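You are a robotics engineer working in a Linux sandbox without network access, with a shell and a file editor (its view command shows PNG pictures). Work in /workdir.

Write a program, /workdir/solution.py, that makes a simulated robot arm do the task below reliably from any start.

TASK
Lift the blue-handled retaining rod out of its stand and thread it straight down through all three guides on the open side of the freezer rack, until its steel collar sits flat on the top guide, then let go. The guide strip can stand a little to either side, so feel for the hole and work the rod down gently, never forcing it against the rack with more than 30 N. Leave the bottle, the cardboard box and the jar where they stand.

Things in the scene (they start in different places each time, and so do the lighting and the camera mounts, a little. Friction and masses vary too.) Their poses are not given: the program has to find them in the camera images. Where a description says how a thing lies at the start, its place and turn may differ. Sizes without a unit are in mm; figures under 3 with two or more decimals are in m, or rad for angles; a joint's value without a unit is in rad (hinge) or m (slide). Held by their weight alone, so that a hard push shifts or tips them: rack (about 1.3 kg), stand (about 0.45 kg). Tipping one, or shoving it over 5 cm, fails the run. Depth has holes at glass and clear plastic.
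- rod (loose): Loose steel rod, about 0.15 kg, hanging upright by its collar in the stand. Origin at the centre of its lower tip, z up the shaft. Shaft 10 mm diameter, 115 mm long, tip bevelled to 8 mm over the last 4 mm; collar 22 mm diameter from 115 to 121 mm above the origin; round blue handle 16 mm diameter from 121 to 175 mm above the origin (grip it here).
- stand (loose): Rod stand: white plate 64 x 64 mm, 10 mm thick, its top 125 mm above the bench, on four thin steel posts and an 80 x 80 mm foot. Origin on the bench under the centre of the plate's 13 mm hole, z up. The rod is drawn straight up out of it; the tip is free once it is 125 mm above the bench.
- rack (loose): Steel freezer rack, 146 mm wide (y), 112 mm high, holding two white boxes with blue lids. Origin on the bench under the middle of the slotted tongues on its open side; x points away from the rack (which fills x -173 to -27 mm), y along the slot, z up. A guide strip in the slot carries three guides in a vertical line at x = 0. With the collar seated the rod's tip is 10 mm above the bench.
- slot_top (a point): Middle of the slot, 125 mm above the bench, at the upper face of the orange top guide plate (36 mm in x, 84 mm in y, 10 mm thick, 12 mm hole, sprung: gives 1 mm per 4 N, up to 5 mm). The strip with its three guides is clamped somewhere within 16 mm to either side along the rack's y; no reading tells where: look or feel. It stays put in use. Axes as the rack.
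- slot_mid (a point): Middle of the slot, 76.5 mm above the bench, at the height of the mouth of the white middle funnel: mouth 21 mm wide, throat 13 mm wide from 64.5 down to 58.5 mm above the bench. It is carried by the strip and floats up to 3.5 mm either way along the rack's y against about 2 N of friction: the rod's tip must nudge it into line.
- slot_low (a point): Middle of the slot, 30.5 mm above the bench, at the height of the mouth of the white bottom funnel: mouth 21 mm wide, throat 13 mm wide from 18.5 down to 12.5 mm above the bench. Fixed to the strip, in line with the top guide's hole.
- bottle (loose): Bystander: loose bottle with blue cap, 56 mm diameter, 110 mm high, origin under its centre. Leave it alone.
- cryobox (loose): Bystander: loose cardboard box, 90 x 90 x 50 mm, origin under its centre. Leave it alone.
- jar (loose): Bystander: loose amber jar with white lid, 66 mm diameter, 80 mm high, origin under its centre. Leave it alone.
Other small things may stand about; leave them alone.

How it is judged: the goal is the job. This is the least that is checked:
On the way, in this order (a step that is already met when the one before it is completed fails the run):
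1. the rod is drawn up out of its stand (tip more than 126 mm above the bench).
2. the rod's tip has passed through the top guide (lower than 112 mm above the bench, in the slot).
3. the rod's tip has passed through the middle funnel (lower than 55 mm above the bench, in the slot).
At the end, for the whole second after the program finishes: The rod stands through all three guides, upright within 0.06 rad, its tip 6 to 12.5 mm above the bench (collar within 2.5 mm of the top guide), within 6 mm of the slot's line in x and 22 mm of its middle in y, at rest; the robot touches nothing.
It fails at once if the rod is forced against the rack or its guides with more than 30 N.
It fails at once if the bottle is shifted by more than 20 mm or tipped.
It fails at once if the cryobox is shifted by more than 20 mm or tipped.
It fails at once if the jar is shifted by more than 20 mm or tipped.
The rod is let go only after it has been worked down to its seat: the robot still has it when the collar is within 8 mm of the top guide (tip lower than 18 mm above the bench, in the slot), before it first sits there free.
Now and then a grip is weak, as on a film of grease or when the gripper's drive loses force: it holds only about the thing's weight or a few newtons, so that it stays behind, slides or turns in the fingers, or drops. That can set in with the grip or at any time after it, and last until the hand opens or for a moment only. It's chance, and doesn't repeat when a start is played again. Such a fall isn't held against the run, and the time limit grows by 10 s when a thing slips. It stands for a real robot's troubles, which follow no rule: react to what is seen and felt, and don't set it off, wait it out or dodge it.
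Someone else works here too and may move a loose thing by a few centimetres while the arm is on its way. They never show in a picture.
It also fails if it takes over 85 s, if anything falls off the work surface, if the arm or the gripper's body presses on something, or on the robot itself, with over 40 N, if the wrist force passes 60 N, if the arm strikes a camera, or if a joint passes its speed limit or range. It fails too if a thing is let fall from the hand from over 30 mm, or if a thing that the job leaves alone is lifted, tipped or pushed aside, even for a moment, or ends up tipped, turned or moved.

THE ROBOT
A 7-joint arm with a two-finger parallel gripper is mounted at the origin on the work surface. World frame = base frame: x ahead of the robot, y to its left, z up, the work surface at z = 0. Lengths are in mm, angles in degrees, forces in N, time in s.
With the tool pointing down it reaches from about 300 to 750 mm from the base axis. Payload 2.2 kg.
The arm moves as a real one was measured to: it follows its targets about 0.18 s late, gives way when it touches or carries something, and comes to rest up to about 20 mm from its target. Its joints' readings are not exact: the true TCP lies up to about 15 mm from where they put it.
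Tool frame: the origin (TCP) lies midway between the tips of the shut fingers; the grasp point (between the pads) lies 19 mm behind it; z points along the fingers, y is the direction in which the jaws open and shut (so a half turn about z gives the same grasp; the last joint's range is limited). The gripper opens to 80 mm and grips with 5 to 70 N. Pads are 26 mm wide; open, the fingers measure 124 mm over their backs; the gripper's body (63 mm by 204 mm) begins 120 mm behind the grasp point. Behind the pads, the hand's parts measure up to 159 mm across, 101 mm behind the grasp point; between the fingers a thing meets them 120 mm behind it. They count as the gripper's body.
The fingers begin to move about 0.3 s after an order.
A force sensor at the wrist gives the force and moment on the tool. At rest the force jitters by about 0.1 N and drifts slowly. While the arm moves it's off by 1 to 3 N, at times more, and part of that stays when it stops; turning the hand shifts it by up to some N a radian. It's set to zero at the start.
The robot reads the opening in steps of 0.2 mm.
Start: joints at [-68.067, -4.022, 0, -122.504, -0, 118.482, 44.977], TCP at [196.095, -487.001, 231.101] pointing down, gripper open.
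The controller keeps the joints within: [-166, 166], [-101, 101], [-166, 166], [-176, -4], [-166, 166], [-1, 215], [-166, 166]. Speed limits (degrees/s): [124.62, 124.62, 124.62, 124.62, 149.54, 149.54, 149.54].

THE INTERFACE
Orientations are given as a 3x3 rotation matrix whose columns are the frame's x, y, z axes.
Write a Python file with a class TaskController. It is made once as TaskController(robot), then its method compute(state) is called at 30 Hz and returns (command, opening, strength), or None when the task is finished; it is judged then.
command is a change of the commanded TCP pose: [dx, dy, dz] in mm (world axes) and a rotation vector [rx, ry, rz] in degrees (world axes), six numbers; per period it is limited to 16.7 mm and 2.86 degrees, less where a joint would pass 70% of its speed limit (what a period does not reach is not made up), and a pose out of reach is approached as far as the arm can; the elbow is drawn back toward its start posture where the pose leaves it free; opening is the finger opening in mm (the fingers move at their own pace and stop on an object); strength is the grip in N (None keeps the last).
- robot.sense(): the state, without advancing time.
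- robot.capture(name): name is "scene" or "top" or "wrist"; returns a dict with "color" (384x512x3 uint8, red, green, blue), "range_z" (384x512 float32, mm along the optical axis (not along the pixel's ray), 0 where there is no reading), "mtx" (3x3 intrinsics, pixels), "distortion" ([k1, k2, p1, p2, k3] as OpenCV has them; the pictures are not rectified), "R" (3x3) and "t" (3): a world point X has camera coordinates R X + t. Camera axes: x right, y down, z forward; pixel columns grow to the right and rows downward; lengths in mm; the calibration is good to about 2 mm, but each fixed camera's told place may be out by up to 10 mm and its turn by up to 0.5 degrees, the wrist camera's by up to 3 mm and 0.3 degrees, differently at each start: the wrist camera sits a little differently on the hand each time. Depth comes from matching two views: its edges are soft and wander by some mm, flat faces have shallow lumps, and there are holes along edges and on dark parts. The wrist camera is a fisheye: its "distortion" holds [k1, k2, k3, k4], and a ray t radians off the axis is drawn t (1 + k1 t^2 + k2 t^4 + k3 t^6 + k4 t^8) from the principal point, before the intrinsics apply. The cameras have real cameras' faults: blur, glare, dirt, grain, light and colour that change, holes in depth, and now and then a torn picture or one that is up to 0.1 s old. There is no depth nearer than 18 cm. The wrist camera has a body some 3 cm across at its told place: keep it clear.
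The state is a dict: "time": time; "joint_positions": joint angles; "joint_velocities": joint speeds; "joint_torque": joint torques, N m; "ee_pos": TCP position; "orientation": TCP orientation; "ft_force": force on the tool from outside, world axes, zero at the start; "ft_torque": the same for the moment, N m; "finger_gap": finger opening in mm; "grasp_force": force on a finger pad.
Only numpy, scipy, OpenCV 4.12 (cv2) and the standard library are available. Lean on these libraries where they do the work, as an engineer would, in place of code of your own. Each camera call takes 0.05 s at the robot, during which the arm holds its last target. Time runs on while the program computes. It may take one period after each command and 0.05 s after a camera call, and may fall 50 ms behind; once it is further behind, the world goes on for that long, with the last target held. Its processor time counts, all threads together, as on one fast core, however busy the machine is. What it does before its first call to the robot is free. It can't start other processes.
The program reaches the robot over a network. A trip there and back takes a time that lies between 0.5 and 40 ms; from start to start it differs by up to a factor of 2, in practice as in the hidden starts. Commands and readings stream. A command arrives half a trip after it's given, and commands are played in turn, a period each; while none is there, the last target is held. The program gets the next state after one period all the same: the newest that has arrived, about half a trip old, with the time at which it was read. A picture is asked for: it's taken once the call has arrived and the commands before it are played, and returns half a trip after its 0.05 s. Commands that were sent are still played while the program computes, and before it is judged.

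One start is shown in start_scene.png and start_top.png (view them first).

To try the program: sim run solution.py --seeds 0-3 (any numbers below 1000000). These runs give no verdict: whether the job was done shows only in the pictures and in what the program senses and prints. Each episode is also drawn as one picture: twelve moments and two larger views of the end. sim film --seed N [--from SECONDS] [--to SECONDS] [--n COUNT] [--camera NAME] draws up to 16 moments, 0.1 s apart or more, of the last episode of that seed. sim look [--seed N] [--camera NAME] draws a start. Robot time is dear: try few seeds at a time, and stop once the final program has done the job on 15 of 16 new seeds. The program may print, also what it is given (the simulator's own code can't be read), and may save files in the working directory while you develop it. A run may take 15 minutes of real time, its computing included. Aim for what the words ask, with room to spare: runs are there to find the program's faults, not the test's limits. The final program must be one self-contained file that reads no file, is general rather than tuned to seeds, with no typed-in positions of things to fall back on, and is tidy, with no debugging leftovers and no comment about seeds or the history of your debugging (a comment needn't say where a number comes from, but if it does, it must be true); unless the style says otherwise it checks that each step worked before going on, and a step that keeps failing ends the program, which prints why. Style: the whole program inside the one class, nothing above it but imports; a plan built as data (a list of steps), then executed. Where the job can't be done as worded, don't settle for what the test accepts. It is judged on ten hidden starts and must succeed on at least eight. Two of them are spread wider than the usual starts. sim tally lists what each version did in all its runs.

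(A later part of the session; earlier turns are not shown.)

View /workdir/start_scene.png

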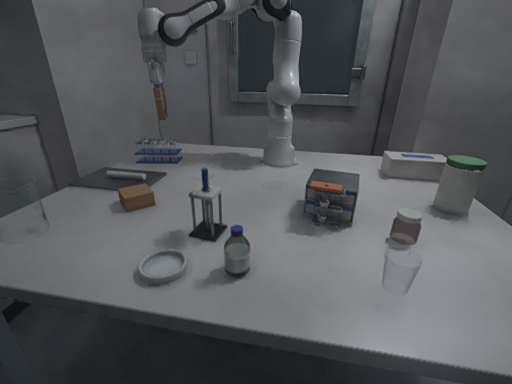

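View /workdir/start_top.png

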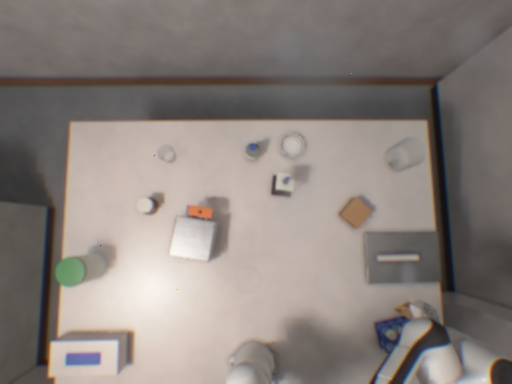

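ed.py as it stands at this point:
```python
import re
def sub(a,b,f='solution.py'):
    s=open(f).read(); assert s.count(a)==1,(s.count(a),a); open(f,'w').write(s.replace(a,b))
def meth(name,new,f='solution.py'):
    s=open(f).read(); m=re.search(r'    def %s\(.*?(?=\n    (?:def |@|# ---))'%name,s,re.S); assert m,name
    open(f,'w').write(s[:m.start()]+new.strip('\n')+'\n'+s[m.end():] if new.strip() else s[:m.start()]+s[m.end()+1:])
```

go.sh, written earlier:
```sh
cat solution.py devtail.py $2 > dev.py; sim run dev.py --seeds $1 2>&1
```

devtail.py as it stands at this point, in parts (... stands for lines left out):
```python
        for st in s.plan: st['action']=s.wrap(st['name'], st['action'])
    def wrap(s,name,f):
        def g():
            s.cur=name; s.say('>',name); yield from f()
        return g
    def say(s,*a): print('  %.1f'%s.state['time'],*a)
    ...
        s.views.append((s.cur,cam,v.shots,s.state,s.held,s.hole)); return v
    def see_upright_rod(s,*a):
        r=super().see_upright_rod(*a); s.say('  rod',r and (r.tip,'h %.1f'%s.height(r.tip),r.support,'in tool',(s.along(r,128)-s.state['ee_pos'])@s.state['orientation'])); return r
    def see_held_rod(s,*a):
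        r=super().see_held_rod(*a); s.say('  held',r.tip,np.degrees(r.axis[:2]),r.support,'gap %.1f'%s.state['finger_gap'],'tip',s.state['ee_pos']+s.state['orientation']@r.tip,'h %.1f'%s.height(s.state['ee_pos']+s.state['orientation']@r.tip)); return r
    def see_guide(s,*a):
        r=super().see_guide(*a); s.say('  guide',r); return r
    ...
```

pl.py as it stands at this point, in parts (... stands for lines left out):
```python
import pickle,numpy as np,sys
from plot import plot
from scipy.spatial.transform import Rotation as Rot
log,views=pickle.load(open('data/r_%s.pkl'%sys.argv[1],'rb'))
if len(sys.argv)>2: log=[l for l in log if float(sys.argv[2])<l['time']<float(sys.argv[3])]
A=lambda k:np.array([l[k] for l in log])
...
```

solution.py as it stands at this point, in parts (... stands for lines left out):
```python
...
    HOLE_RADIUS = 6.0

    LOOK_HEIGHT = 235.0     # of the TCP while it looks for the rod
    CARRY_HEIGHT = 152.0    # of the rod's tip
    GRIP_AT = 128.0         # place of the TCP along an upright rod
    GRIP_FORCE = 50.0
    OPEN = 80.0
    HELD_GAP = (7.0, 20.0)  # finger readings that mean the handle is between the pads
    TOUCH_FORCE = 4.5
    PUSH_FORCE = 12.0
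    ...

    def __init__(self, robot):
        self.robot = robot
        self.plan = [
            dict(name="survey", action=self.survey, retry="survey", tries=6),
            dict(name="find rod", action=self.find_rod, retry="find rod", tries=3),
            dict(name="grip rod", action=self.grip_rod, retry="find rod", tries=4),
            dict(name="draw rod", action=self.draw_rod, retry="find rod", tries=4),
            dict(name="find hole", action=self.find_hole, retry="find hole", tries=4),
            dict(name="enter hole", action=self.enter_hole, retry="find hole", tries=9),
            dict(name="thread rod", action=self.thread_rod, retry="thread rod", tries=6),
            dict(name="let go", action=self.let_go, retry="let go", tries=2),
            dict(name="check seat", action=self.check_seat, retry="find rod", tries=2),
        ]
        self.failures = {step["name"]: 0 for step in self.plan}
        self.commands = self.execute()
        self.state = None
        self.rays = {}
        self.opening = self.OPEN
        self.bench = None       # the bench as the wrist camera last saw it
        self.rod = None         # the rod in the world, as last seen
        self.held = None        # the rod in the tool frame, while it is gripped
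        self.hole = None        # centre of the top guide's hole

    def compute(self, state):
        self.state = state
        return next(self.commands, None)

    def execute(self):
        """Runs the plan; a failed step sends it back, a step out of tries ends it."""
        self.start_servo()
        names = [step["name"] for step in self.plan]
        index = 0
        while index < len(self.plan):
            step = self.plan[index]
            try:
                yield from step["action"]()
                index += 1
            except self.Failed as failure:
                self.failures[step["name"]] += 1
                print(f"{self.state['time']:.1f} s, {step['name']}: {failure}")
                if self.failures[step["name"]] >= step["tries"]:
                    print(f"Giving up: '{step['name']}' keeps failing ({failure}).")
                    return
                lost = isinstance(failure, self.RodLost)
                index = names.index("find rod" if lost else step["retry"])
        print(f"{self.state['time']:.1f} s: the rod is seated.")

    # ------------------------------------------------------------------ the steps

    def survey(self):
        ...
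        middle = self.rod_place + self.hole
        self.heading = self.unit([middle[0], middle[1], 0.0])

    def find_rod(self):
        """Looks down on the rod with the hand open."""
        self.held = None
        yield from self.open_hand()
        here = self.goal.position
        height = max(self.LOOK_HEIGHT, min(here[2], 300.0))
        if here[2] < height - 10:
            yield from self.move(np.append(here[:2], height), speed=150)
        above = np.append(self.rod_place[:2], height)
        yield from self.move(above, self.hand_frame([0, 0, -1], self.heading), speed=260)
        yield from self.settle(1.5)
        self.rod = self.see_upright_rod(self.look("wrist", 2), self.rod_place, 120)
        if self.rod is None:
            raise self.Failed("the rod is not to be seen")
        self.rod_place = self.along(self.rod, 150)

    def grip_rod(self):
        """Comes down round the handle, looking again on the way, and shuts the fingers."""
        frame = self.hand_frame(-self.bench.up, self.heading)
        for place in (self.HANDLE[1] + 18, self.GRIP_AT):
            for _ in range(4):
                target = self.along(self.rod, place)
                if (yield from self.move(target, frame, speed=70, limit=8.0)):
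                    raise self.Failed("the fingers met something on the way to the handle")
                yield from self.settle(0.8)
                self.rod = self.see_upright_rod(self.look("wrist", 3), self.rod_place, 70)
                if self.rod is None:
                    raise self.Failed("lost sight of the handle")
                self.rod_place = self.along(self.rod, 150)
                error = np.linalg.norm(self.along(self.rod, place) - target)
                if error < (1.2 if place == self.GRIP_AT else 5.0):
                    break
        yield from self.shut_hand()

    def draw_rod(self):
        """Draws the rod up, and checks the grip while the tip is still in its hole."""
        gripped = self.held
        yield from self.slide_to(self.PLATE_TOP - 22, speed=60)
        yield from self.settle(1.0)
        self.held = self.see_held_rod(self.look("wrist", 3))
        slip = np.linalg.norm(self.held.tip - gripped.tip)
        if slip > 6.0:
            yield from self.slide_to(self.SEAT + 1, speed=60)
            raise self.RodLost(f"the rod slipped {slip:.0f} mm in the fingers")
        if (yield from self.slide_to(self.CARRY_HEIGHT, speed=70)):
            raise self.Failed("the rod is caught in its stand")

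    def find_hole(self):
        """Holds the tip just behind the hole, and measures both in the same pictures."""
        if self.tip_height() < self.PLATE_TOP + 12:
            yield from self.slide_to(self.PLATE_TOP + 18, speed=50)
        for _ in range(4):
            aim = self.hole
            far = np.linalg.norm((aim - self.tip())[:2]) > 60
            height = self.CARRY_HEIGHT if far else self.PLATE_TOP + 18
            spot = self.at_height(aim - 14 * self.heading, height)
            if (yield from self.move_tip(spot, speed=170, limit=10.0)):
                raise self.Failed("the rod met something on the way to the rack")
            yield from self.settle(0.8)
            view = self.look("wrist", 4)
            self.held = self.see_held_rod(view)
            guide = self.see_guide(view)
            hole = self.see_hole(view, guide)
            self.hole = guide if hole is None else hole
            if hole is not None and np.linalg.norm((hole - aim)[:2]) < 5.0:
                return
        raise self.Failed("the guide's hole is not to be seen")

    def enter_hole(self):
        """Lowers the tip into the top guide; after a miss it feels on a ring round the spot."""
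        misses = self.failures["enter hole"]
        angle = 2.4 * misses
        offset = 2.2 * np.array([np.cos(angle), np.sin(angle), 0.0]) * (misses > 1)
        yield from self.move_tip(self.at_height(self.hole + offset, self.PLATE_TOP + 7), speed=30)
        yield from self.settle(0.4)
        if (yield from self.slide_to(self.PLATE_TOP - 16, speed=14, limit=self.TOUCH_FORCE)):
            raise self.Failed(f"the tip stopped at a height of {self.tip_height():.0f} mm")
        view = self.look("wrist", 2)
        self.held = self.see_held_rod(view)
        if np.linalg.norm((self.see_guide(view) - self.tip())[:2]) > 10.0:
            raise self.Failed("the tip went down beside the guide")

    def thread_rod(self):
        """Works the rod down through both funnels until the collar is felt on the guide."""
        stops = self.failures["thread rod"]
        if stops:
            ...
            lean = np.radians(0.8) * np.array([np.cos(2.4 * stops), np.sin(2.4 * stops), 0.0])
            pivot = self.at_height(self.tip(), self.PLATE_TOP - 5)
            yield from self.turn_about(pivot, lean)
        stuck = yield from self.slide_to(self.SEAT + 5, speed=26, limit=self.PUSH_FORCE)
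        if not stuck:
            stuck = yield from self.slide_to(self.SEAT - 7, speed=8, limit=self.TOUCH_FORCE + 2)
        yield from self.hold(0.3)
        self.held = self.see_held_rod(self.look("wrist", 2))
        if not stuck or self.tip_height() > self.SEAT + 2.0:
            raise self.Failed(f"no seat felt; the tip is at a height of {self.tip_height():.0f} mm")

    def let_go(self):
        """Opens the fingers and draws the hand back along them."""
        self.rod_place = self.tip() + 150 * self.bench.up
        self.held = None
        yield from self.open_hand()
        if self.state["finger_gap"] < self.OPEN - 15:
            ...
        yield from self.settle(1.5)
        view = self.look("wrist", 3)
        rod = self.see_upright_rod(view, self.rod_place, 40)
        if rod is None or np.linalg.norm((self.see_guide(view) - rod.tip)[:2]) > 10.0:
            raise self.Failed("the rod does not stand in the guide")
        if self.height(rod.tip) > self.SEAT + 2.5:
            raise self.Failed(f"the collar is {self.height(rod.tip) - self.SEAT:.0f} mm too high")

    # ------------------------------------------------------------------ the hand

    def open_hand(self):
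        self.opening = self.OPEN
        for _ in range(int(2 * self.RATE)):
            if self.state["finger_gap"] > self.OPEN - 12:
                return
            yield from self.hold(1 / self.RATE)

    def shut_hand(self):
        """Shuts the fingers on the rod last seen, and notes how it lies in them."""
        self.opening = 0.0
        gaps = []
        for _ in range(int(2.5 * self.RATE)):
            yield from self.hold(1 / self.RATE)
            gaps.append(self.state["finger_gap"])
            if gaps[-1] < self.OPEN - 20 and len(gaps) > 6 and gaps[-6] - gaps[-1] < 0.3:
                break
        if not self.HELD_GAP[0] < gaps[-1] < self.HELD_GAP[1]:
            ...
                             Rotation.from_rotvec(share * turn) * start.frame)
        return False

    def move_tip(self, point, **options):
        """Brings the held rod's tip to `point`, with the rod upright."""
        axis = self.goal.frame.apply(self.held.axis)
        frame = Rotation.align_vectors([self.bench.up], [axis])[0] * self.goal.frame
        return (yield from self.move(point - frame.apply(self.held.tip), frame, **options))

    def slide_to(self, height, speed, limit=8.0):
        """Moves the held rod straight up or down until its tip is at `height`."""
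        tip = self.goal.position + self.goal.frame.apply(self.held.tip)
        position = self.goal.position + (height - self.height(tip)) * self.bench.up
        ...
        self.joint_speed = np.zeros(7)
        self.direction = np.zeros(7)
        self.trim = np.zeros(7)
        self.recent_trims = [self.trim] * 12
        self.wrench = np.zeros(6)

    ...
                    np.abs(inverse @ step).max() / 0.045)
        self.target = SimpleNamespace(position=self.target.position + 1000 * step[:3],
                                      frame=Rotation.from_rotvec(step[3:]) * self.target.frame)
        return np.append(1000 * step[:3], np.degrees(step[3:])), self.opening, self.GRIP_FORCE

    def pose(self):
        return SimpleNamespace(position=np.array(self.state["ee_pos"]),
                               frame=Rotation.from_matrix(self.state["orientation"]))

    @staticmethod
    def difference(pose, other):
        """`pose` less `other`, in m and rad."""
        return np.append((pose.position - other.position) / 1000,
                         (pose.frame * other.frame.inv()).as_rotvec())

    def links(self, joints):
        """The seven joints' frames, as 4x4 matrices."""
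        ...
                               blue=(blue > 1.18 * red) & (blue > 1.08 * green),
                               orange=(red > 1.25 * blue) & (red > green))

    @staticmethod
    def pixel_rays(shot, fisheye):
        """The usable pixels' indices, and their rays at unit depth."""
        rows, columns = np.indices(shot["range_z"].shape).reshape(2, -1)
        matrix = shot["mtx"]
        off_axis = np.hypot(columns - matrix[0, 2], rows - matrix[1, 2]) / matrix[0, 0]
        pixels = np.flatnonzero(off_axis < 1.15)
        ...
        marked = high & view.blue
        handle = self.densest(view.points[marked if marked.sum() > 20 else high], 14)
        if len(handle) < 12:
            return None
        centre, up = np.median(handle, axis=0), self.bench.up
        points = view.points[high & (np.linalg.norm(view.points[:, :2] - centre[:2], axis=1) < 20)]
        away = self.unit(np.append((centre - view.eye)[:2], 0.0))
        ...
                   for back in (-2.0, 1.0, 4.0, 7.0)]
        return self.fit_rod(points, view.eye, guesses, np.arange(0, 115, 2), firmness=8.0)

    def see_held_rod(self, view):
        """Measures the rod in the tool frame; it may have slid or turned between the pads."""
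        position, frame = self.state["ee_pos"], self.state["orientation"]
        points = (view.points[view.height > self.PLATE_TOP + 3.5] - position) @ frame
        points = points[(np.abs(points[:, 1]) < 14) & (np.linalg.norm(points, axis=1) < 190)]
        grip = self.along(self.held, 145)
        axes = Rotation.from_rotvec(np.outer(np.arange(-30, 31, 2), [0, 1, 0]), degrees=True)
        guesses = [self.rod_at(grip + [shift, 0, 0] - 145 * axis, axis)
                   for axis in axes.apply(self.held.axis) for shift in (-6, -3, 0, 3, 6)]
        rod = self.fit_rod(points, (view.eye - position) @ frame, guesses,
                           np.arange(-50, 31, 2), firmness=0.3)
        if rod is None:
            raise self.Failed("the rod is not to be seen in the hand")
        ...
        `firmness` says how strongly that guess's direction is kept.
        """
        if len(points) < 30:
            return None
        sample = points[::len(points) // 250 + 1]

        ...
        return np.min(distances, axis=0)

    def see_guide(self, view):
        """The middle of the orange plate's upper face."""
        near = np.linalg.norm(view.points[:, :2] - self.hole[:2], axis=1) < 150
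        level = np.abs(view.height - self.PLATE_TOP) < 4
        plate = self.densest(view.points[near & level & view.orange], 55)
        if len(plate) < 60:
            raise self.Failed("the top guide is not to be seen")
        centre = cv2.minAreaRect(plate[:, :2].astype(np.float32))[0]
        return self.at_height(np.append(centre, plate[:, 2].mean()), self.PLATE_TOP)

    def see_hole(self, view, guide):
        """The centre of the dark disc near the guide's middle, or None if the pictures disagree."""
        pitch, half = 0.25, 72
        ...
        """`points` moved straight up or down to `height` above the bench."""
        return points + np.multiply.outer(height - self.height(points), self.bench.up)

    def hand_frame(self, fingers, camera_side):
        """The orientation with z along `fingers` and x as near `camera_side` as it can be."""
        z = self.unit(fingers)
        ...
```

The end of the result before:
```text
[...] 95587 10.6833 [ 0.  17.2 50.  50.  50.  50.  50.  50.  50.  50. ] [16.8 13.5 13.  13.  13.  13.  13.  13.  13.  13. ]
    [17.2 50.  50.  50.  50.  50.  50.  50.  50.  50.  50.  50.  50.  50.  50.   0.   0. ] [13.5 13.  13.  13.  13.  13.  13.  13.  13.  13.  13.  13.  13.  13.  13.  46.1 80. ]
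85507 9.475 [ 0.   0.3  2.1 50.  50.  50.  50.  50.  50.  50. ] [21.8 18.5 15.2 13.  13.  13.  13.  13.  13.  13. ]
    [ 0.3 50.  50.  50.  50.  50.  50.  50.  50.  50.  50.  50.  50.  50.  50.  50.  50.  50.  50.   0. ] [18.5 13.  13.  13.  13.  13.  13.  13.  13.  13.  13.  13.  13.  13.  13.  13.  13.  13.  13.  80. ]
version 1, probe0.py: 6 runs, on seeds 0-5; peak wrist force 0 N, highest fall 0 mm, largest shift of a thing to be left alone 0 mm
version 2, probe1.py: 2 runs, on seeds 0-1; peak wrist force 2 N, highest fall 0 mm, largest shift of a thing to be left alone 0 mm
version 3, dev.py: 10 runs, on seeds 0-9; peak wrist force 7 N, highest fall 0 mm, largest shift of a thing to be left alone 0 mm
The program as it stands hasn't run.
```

```bash
cd /workdir; cat > e2.py <<'E'
from ed import *
s=open('solution.py').read()
a=s.index('        self.plan = ['); b=s.index('        self.failures =')
s=s[:a]+'''        # A step goes on to the next one, or to `then`, or to the branch it returns.
        # If it fails, the plan is taken up again at `retry`, until its `tries` are spent.
        self.plan = [
            dict(name="survey", action=self.survey, retry="survey", tries=6),
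            dict(name="find rod", action=self.find_rod, retry="find rod", tries=5,
                 branches={"fallen": "pick up rod"}),
            dict(name="grip rod", action=self.grip_rod, retry="find rod", tries=4),
            dict(name="draw rod", action=self.draw_rod, retry="find rod", tries=5,
                 branches={"in guides": "thread rod"}),
            dict(name="find hole", action=self.find_hole, retry="find hole", tries=5),
            dict(name="enter hole", action=self.enter_hole, retry="find hole", tries=9),
            dict(name="thread rod", action=self.thread_rod, retry="thread rod", tries=6),
            dict(name="let go", action=self.let_go, retry="let go", tries=2),
            dict(name="check seat", action=self.check_seat, retry="find rod", tries=2, then="end"),
            dict(name="pick up rod", action=self.pick_up_rod, retry="find rod", tries=3),
            dict(name="right rod", action=self.right_rod, retry="right rod", tries=3,
                 then="find hole"),
        ]
'''+s[b:]
open('solution.py','w').write(s)
meth('execute','''
    def execute(self):
        """Runs the plan; a failed step sends it back, a step out of tries ends it."""
        self.start_servo()
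        names = [step["name"] for step in self.plan] + ["end"]
        name = names[0]
        while name != "end":
            index = names.index(name)
            step = self.plan[index]
            try:
                branch = yield from step["action"]()
                name = step["branches"][branch] if branch else step.get("then", names[index + 1])
            except self.Failed as failure:
                self.failures[name] += 1
                print(f"{self.state['time']:.1f} s, {name}: {failure}")
                if self.failures[name] >= step["tries"]:
                    print(f"Giving up: '{name}' keeps failing ({failure}).")
                    return
                name = "find rod" if isinstance(failure, self.RodLost) else step["retry"]
        print(f"{self.state['time']:.1f} s: the rod is seated.")
''')
sub("        self.opening = self.OPEN\n        self.bench","        self.opening, self.strength = self.OPEN, self.GRIP_FORCE\n        self.heading = None     # the level direction in which the wrist camera is kept\n        self.rod_place = None   # about where the rod is\n        self.bench")
sub("self.opening, self.GRIP_FORCE\n","self.opening, self.strength\n")
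sub("    GRIP_FORCE = 50.0\n","    GRIP_FORCE = 50.0\n    PIVOT_FORCE = 5.0       # a grip in which the rod can turn\n")
sub("CARRY_HEIGHT = 152.0","CARRY_HEIGHT = 150.0")
meth('find_rod','''
    def find_rod(self):
        """Looks down on the rod with the hand open; each new try looks from another side."""
        self.held = None
        self.stop()
        yield from self.open_hand(self.OPEN)
        here = self.goal.position
        height = np.clip(here[2] + 20, self.LOOK_HEIGHT, 305.0)
        if height - here[2] > 30:
            yield from self.move(np.append(here[:2], height), speed=150)
        misses = self.failures["find rod"]
        aside = Rotation.from_rotvec([0, 0, 2.1 * (misses - 1)]).apply(-110 * self.heading) * (misses > 0)
        above = self.within_reach(np.append((self.rod_place + aside)[:2], height))
        yield from self.move(above, self.hand_frame([0, 0, -1], self.heading), speed=260)
        yield from self.settle(2.0)
        view = self.look("wrist", 3)
        self.rod = self.see_upright_rod(view, self.rod_place, 120)
        fallen = self.rod is None
        if fallen:
            self.rod = self.see_fallen_rod(view, self.rod_place, 400)
        if self.rod is None:
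            raise self.Failed("the rod is not to be seen")
        self.rod_place = self.along(self.rod, 150)
        return "fallen" if fallen else None
''')
sub('''        yield from self.shut_hand()

''','''        yield from self.shut_hand(self.GRIP_FORCE)

''')
sub("error < (1.2 if","error < (1.6 if")
meth('draw_rod','''
    def draw_rod(self):
        """Draws the rod up, and checks the grip while the tip is still in its hole."""
        gripped, rest_height = self.held, self.tip_height()
        if np.linalg.norm((self.tip() - self.hole)[:2]) < 15.0:
            yield from self.slide_to(min(rest_height + 15, self.PLATE_TOP - 12), speed=30)
            return "in guides"
        yield from self.slide_to(self.PLATE_TOP - 22, speed=65)
        yield from self.settle(1.5)
        view = self.look("wrist", 3)
        self.held = self.see_held_rod(view)
        slip = np.linalg.norm(self.held.tip - gripped.tip)
        pad_force = self.state["grasp_force"]
        if slip > 6.0 or (pad_force < 0.92 * self.GRIP_FORCE and self.failures["draw rod"] < 2):
            yield from self.slide_to(rest_height, speed=65)
            raise self.RodLost(f"weak grip ({slip:.0f} mm of slip, {pad_force:.0f} N on the pads)")
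        guide = self.see_guide(view)
        if guide is not None:
            self.hole = guide
        if (yield from self.slide_to(self.CARRY_HEIGHT, speed=80)):
            raise self.Failed("the rod is caught in its stand")
        return None
''')
meth('find_hole','''
    def find_hole(self):
        """Holds the tip just behind the hole, and measures both in the same pictures."""
        if self.failures["find hole"] or self.failures["enter hole"]:
            self.held = self.see_held_rod(self.look("wrist", 2))
        for _ in range(4):
            if self.tip_height() < self.PLATE_TOP + 12:
                yield from self.slide_to(self.CARRY_HEIGHT, speed=60)
            aim = self.hole
            spot = self.at_height(aim - 13 * self.heading, self.CARRY_HEIGHT - 2)
            if (yield from self.move_tip(spot, speed=190, limit=10.0)):
                raise self.Failed("the rod met something on the way to the rack")
            yield from self.settle(1.5)
            view = self.look("wrist", 4)
            self.held = self.see_held_rod(view)
            guide = self.see_guide(view)
            if guide is None:
                raise self.Failed("the top guide is not to be seen")
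            hole = self.see_hole(view, guide)
            self.hole = guide if hole is None else hole
            steady = np.linalg.norm((self.hole - aim)[:2]) < (2.0 if hole is None else 10.0)
            if steady and self.tip_height() > self.PLATE_TOP + 6:
                return
        raise self.Failed("no steady sight of the guide's hole")
''')
meth('enter_hole','''
    def enter_hole(self):
        """Lowers the tip into the top guide; after two misses it feels on a ring round the spot."""
        misses = self.failures["enter hole"]
        offset = 2.4 * np.array([np.cos(2.4 * misses), np.sin(2.4 * misses), 0.0]) * (misses > 1)
        spot = self.at_height(self.hole + offset, self.PLATE_TOP + 7)
        if (yield from self.move_tip(spot, speed=40, limit=self.TOUCH_FORCE + 2)):
            raise self.Failed("the tip met something above the guide")
        yield from self.settle(1.0)
        if (yield from self.slide_to(self.PLATE_TOP - 18, speed=18, limit=self.TOUCH_FORCE)):
            raise self.Failed(f"the tip stopped at a height of {self.tip_height():.0f} mm")
        view = self.look("wrist", 2)
        self.held = self.see_held_rod(view)
        if self.tip_height() > self.PLATE_TOP - 5 or not self.in_guide(view, self.tip()):
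            raise self.Failed("the tip is not in the guide")
''')
sub('''        stuck = yield from self.slide_to(self.SEAT + 5, speed=26, limit=self.PUSH_FORCE)
        if not stuck:
            stuck = yield from self.slide_to(self.SEAT - 7, speed=8, limit=self.TOUCH_FORCE + 2)
        yield from self.hold(0.3)
        self.held = self.see_held_rod(self.look("wrist", 2))
        if not stuck or self.tip_height() > self.SEAT + 2.0:
            raise self.Failed(f"no seat felt; the tip is at a height of {self.tip_height():.0f} mm")
''','''        if not (yield from self.slide_to(self.SEAT + 5, speed=26, limit=self.PUSH_FORCE)):
            yield from self.slide_to(self.SEAT - 10, speed=9, limit=self.TOUCH_FORCE)
            self.stop()
        yield from self.hold(0.3)
        self.held = self.see_held_rod(self.look("wrist", 3), turn=0)
        if self.tip_height() > self.SEAT + 2.0:
            raise self.Failed(f"the tip stopped at a height of {self.tip_height():.0f} mm")
''')
sub('''        self.held = None
        yield from self.open_hand()
        if self''','''        self.held = None
        yield from self.open_hand(self.OPEN)
        if self''')
sub('''        self.rod_place = self.tip() + 150 * self.bench.up
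''','''        self.rod_place = self.goal.position
''')
sub("if rod is None or np.linalg.norm((self.see_guide(view) - rod.tip)[:2]) > 10.0:","if rod is None or not self.in_guide(view, rod.tip):")
sub('''    # ------------------------------------------------------------------ the hand
''','''    def pick_up_rod(self):
        """Pinches a fallen rod lightly near the end of its handle."""
        for clearance in (110.0, 45.0, 45.0, 45.0):
            frame, target = self.pinch_pose()
            above = self.at_height(target, max(self.height(target) + clearance, 150.0))
            if np.linalg.norm(above - self.goal.position) < 6.0:
                break
            if (yield from self.move(above, frame, speed=150, limit=10.0)):
                raise self.Failed("the hand met something on the way to the fallen rod")
            yield from self.settle(1.5)
            view = self.look("wrist", 3)
            self.rod = self.see_fallen_rod(view, self.rod_place, 100)
            if self.rod is None:
                raise self.Failed("lost sight of the fallen rod")
            self.rod_place = self.along(self.rod, 150)
        frame, target = self.pinch_pose()
        yield from self.open_hand(34.0)
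        stopped = yield from self.move(self.at_height(target, self.height(target) + 20), frame, speed=90, limit=6.0)
        if not stopped:
            yield from self.move(target, frame, speed=25, limit=5.0)
        if self.height(self.state["ee_pos"]) > self.height(target) + 4:
            raise self.Failed("the fingers met something above the fallen rod")
        yield from self.shut_hand(self.PIVOT_FORCE)

    def pinch_pose(self):
        """The orientation and place of the TCP for a pinch of the fallen rod from above."""
        forward = self.rod.axis * np.sign(self.rod.axis @ self.heading)
        pinch = self.along(self.rod, 162)
        target = self.at_height(pinch, max(self.height(pinch) - 9, 1.5))
        return self.hand_frame(-self.bench.up, forward), target

    def right_rod(self):
        """Lifts the handle so that the rod swings upright between the pads."""
        tip, up = self.tip(), self.bench.up
        axis = self.goal.frame.apply(self.held.axis)
        start = self.goal.position
        level = self.unit(axis - (axis @ up) * up)
        for angle in np.radians([45, 90]):
            yield from self.move(start + 162 * (np.cos(angle) * level + np.sin(angle) * up - axis), speed=110)
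        yield from self.move(self.at_height(self.goal.position, 305), speed=120)
        self.strength = self.GRIP_FORCE
        yield from self.hold(0.6)
        self.held = self.rod_at(np.array([0, 0, 155.]), np.array([0, 0, -1.]))
        self.held = self.see_held_rod(self.look("wrist", 3), turn=90)

    # ------------------------------------------------------------------ the hand
''')
meth('open_hand','''
    def open_hand(self, width):
        self.opening = width
        for _ in range(int(2 * self.RATE)):
            if abs(self.state["finger_gap"] - width) < 0.15 * width:
                return
            yield from self.hold(1 / self.RATE)
''')
sub("def shut_hand(self):","def shut_hand(self, strength):")
sub("self.opening = 0.0","self.opening, self.strength = 0.0, strength")
sub("gaps[-1] < self.OPEN - 20 and","gaps[-1] < gaps[0] - 5 and")
meth('move_tip','''
    def move_tip(self, point, **options):
        """Brings the held rod's tip to `point`, with the rod upright."""
        jaws = np.cross(self.heading, self.bench.up)
        frame = Rotation.align_vectors([self.bench.up, jaws], [self.held.axis, [0, 1, 0]],
                                       weights=[np.inf, 1])[0]
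        return (yield from self.move(point - frame.apply(self.held.tip), frame, **options))
''')
sub("[self.trim] * 12","[self.trim] * int(self.RATE)")
sub("def see_held_rod(self, view):\n        \"\"\"Measures the rod in the tool frame; it may have slid or turned between the pads.\"\"\"","def see_held_rod(self, view, turn=30):\n        \"\"\"Measures the rod in the tool frame; it may have slid, or turned by `turn` degrees.\"\"\"")
sub("np.arange(-30, 31, 2), [0","np.arange(-turn, turn + 1, 2), [0")
sub("firmness=0.3)","firmness=0.3 if turn else 8.0)")
sub('''            raise self.Failed("the top guide is not to be seen")
        centre =''','''            return None
        centre =''')
sub('''plate's upper face."""''','''plate's upper face, or None."""''')
sub('''    def see_hole(''','''    def in_guide(self, view, point):
        """Whether `point` is on the guides' line, as nearly as the plate's outline tells."""
        guide = self.see_guide(view)
        return guide is not None and np.linalg.norm((guide - point)[:2]) < 10.0

    def see_hole(''')
sub('''    def see_held_rod(''','''    def see_fallen_rod(self, view, place, radius):
        """The rod that lies or leans with its handle within `radius` of `place`, or None."""
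        near = np.linalg.norm(view.points[:, :2] - place[:2], axis=1) < radius
        blue = view.points[near & view.blue & (view.height < 220)]
        best, best_score = None, 0.0
        for _ in range(6):
            patch = self.densest(blue, 32)
            if len(patch) < 15:
                break
            centre = np.median(patch, axis=0)
            blue = blue[np.linalg.norm((blue - centre)[:, :2], axis=1) > 40]
            patch = patch[np.linalg.norm(patch - centre, axis=1) < 35]
            if len(patch) < 15:
                continue
            spreads, directions = np.linalg.eigh(np.cov(patch.T))
            if spreads[2] < 3 * spreads[1]:
                continue
            centre = patch.mean(axis=0) + 6 * self.unit(centre - view.eye)
            for axis in (directions[:, 2], -directions[:, 2]):
                rough = self.rod_at(centre - 148 * axis, axis)
                points = view.points[self.off_rod(view.points, view.eye, rough) < 22]
                tilts = np.mgrid[-3:4, -3:4].reshape(2, -1).T @ directions[:, :2].T * 0.045
                axes = [self.unit(axis + tilt) for tilt in tilts]
                guesses = [self.rod_at(centre - 148 * each, each) for each in axes]
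                rod = self.fit_rod(points, view.eye, guesses, np.arange(-16, 17, 2), firmness=0.1)
                if rod is None:
                    continue
                distance = np.abs(self.off_rod(view.points, view.eye, rod))
                shaft = (view.points - rod.tip) @ rod.axis < self.SHAFT[1]
                on_shaft = (shaft & ~view.blue & (distance < 2.5)).sum()
                score = (distance < 2.5).sum() / (distance < 10).sum()
                if on_shaft > 15 and score > max(best_score, 0.55):
                    best, best_score = rod, score
        return best

    def see_held_rod(''')
sub('''    def hand_frame(''','''    @staticmethod
    def within_reach(point):
        radius = np.linalg.norm(point[:2])
        return np.append(point[:2] * np.clip(radius, 330.0, 730.0) / radius, point[2])

    def hand_frame(''')
sub("s.cur=name; s.say('>',name); yield from f()","s.cur=name; s.say('>',name); return (yield from f())",'devtail.py')
sub("def see_held_rod(s,*a):\n        r=super().see_held_rod(*a)","def see_fallen_rod(s,*a):\n        r=super().see_fallen_rod(*a); s.say('  fallen',r and (r.tip,r.axis,'h %.1f %.1f'%(s.height(r.tip),s.height(s.along(r,175))),r.support)); return r\n    def see_held_rod(s,*a,**k):\n        r=super().see_held_rod(*a,**k)",'devtail.py')
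E
python3 e2.py
cat > drop.py <<'E'

Base2=TaskController
class TaskController(Base2):
    dropped=0
    def compute(s,st):
        r=super().compute(st)
        if r and s.cur=='find hole' and s.held is not None and s.dropped<25:
            if s.dropped or np.linalg.norm((s.tip()-s.hole)[:2])<DROP:
                s.dropped+=1; return r[0],(24. if s.dropped<8 else 0.),r[2]
        if s.cur=='find hole' and s.dropped and s.failures['find hole'] and STOP and r: 
            s.commands=iter(())
        return r
DROP=150; STOP=True
E
sed -i "s/if s.cur=='find hole' and s.dropped and s.failures\['find hole'\] and STOP and r: /if s.cur=='find hole' and s.held is not None and s.failures['find hole'] and STOP and r:/" drop.py
sh go.sh 0-1 drop.py | cut -c1-200
```

```text
seed 0: ran (34.46 s, 0.23 s of it while the program computed)
  peaks (forces smoothed over 0.04 s; joint_speed as a share of its limit): {'wrist_N': 4.11, 'joint_speed': 0.39}
  printed:
      0.0 > survey
      0.2 > find rod
      4.1   rod (array([ 679.86, -101.41,   17.06]), 'h 10.0', 291, 'in tool', array([  3.44,   9.78, 102.06]))
      4.1 > grip rod
      5.6   rod (array([ 680.04, -100.14,   16.99]), 'h 9.9', 423, 'in tool', array([ 0.37, -0.92, 65.19]))
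      7.9   rod (array([679.46, -99.27,  17.11]), 'h 10.0', 317, 'in tool', array([-0.85, -0.91,  0.01]))
      9.1 > draw rod
      11.6   held [ -0.49   0.65 127.69] [0.   0.22] 324 gap 13.0 tip [677.42 -99.88 109.64] h 102.3
      11.6   guide None
      12.8 > find hole
    14.9 s, find hole: the rod has left the fingers
      14.9 > find rod
      18.3   rod None
      18.3   fallen (array([604.26, 139.05,  11.71]), array([-0.04, -1.  ,  0.05]), 'h 4.6 13.0', 335)
      18.3 > pick up rod
      21.5   fallen (array([604.31, 135.31,   9.13]), array([-0.02, -1.  ,  0.07]), 'h 4.6 13.9', 803)
      26.4 > right rod
      32.8   held [ 26.26   0.46 154.87] [-9.21  0.22] 695 gap 11.9 tip [603.66 163.37 153.99] h 147.3
      32.8 > find hole
      33.1   held [ 26.39   0.06 154.91] [-9.28  0.42] 454 gap 11.9 tip [603.29 163.4  153.94] h 147.2
    saved 34316
seed 1: ran (55.0 s, 0.51 s of it while the program computed)
  peaks (forces smoothed over 0.04 s; joint_speed as a share of its limit): {'wrist_N': 4.84, 'joint_speed': 0.37}
  printed:
      0.0 > survey
      0.2 > find rod
      4.3   rod (array([603.08,  69.56,  15.37]), 'h 10.4', 282, 'in tool', array([ 14.06,  14.  , 103.48]))
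      4.3 > grip rod
      6.4   rod (array([602.35,  70.1 ,  15.24]), 'h 10.3', 399, 'in tool', array([-0.47, -0.56, 65.22]))
      8.8   rod (array([602.14,  71.17,  15.19]), 'h 10.2', 315, 'in tool', array([-0.15, -0.8 ,  0.55]))
      10.2 > draw rod
      12.6   held [ -0.08  -1.89 128.33] [-0.11  0.2 ] 297 gap 11.3 tip [600.35  71.86 107.49] h 102.5
      12.6   guide [ 639.89 -106.39  132.04]
      13.8 > find hole
    15.2 s, find hole: the rod has left the fingers
      15.2 > find rod
      18.6   rod None
      18.6   fallen (array([ 617.66, -135.34,   22.76]), array([-0.19,  0.98, -0.03]), 'h 17.5 14.7', 223)
      18.6 > pick up rod
      21.6   fallen (array([ 624.45, -128.86,   24.58]), array([-0.22,  0.98, -0.03]), 'h 17.7 15.1', 718)
      26.5 > right rod
    32.2 s, right rod: the rod has left the fingers
      32.2 > find rod
      36.3   rod None
      36.3   fallen (array([ 628.42, -129.99,    6.45]), array([-0.22,  0.97,  0.04]), 'h 4.2 15.4', 260)
      36.3 > pick up rod
      39.9   fallen (array([ 633.6 , -122.54,   11.66]), array([-0.22,  0.97,  0.05]), 'h 4.8 15.9', 916)
      41.9   fallen (array([ 633.84, -121.33,   11.61]), array([-0.23,  0.97,  0.05]), 'h 4.7 15.9', 919)
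      46.9 > right rod
      53.3   held [ 46.55  -2.34 154.21] [-16.97   0.24] 729 gap 7.3 tip [ 643.18 -165.05  158.25] h 152.3
      53.3 > find hole
      53.6   held [ 46.34  -2.4  154.03] [-16.93   0.3 ] 488 gap 7.3 tip [ 643.19 -164.85  158.43] h 152.5
    saved 80443
seed 0 drawn, picture: /workdir/pics/film_20_0.png
seed 1 drawn, picture: /workdir/pics/film_20_1.png
2 run
```

View /workdir/pics/film_20_1.png

```bash
cd /workdir; python3 pl.py 80443 8 55; sim film --seed 1 --from 24 --to 33 --n 12 --camera wrist; sim tally; cat > vw.py <<'E'
import pickle,cv2,numpy as np,sys
ims=[]
for f in sys.argv[2:]:
  log,views=pickle.load(open('data/r_%s.pkl'%f,'rb'))
  for step,cam,shots,st,*_ in views:
    if cam=='wrist' and st['time']>float(sys.argv[1]):
        im=cv2.resize(shots[0]['color'][130:260,191:321,::-1],(390,390),interpolation=cv2.INTER_CUBIC); cv2.putText(im,'%s %.1f'%(step,st['time']),(5,20),0,.6,(0,0,255)); ims.append(im)
ims=ims[:16]
while len(ims)%4: ims.append(ims[0]*0)
cv2.imwrite('m2.png',np.vstack([np.hstack(ims[i:i+4]) for i in range(0,len(ims),4)]))
E
python3 vw.py 15 34316 80443
```

View /workdir/m.png

View /workdir/m2.png

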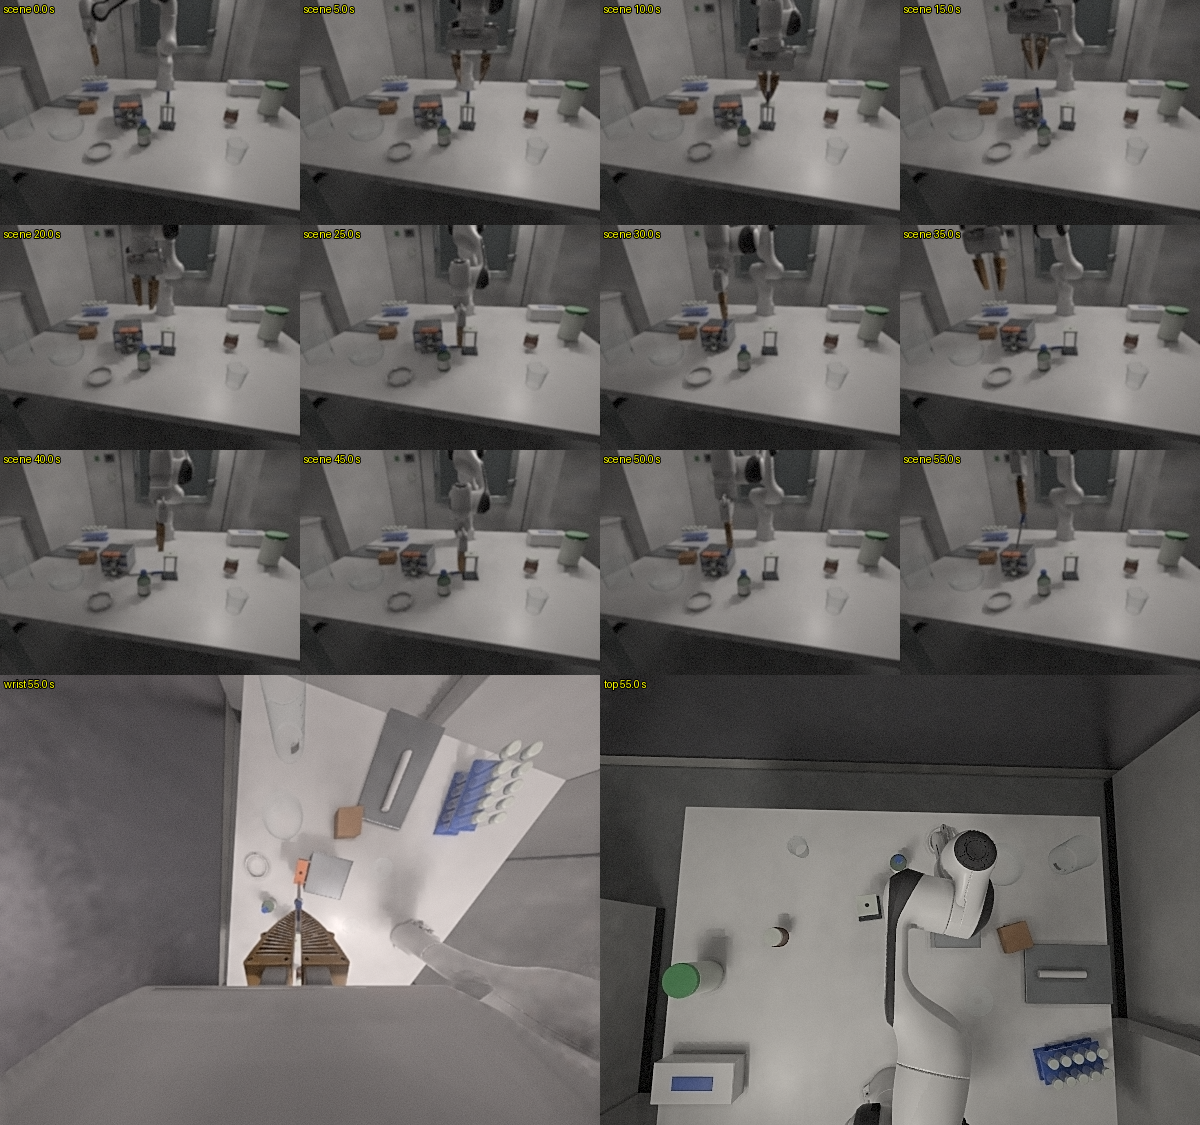

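```text
picture: /workdir/pics/part_0_1.png
version 1, probe0.py: 6 runs, on seeds 0-5; peak wrist force 0 N, highest fall 0 mm, largest shift of a thing to be left alone 0 mm
version 2, probe1.py: 2 runs, on seeds 0-1; peak wrist force 2 N, highest fall 0 mm, largest shift of a thing to be left alone 0 mm
version 3, dev.py: 10 runs, on seeds 0-9; peak wrist force 7 N, highest fall 0 mm, largest shift of a thing to be left alone 0 mm
version 4, dev.py: 2 runs, on seeds 0-1; peak wrist force 5 N, highest fall 214 mm, largest shift of a thing to be left alone 0 mm
The program as it stands hasn't run.
```

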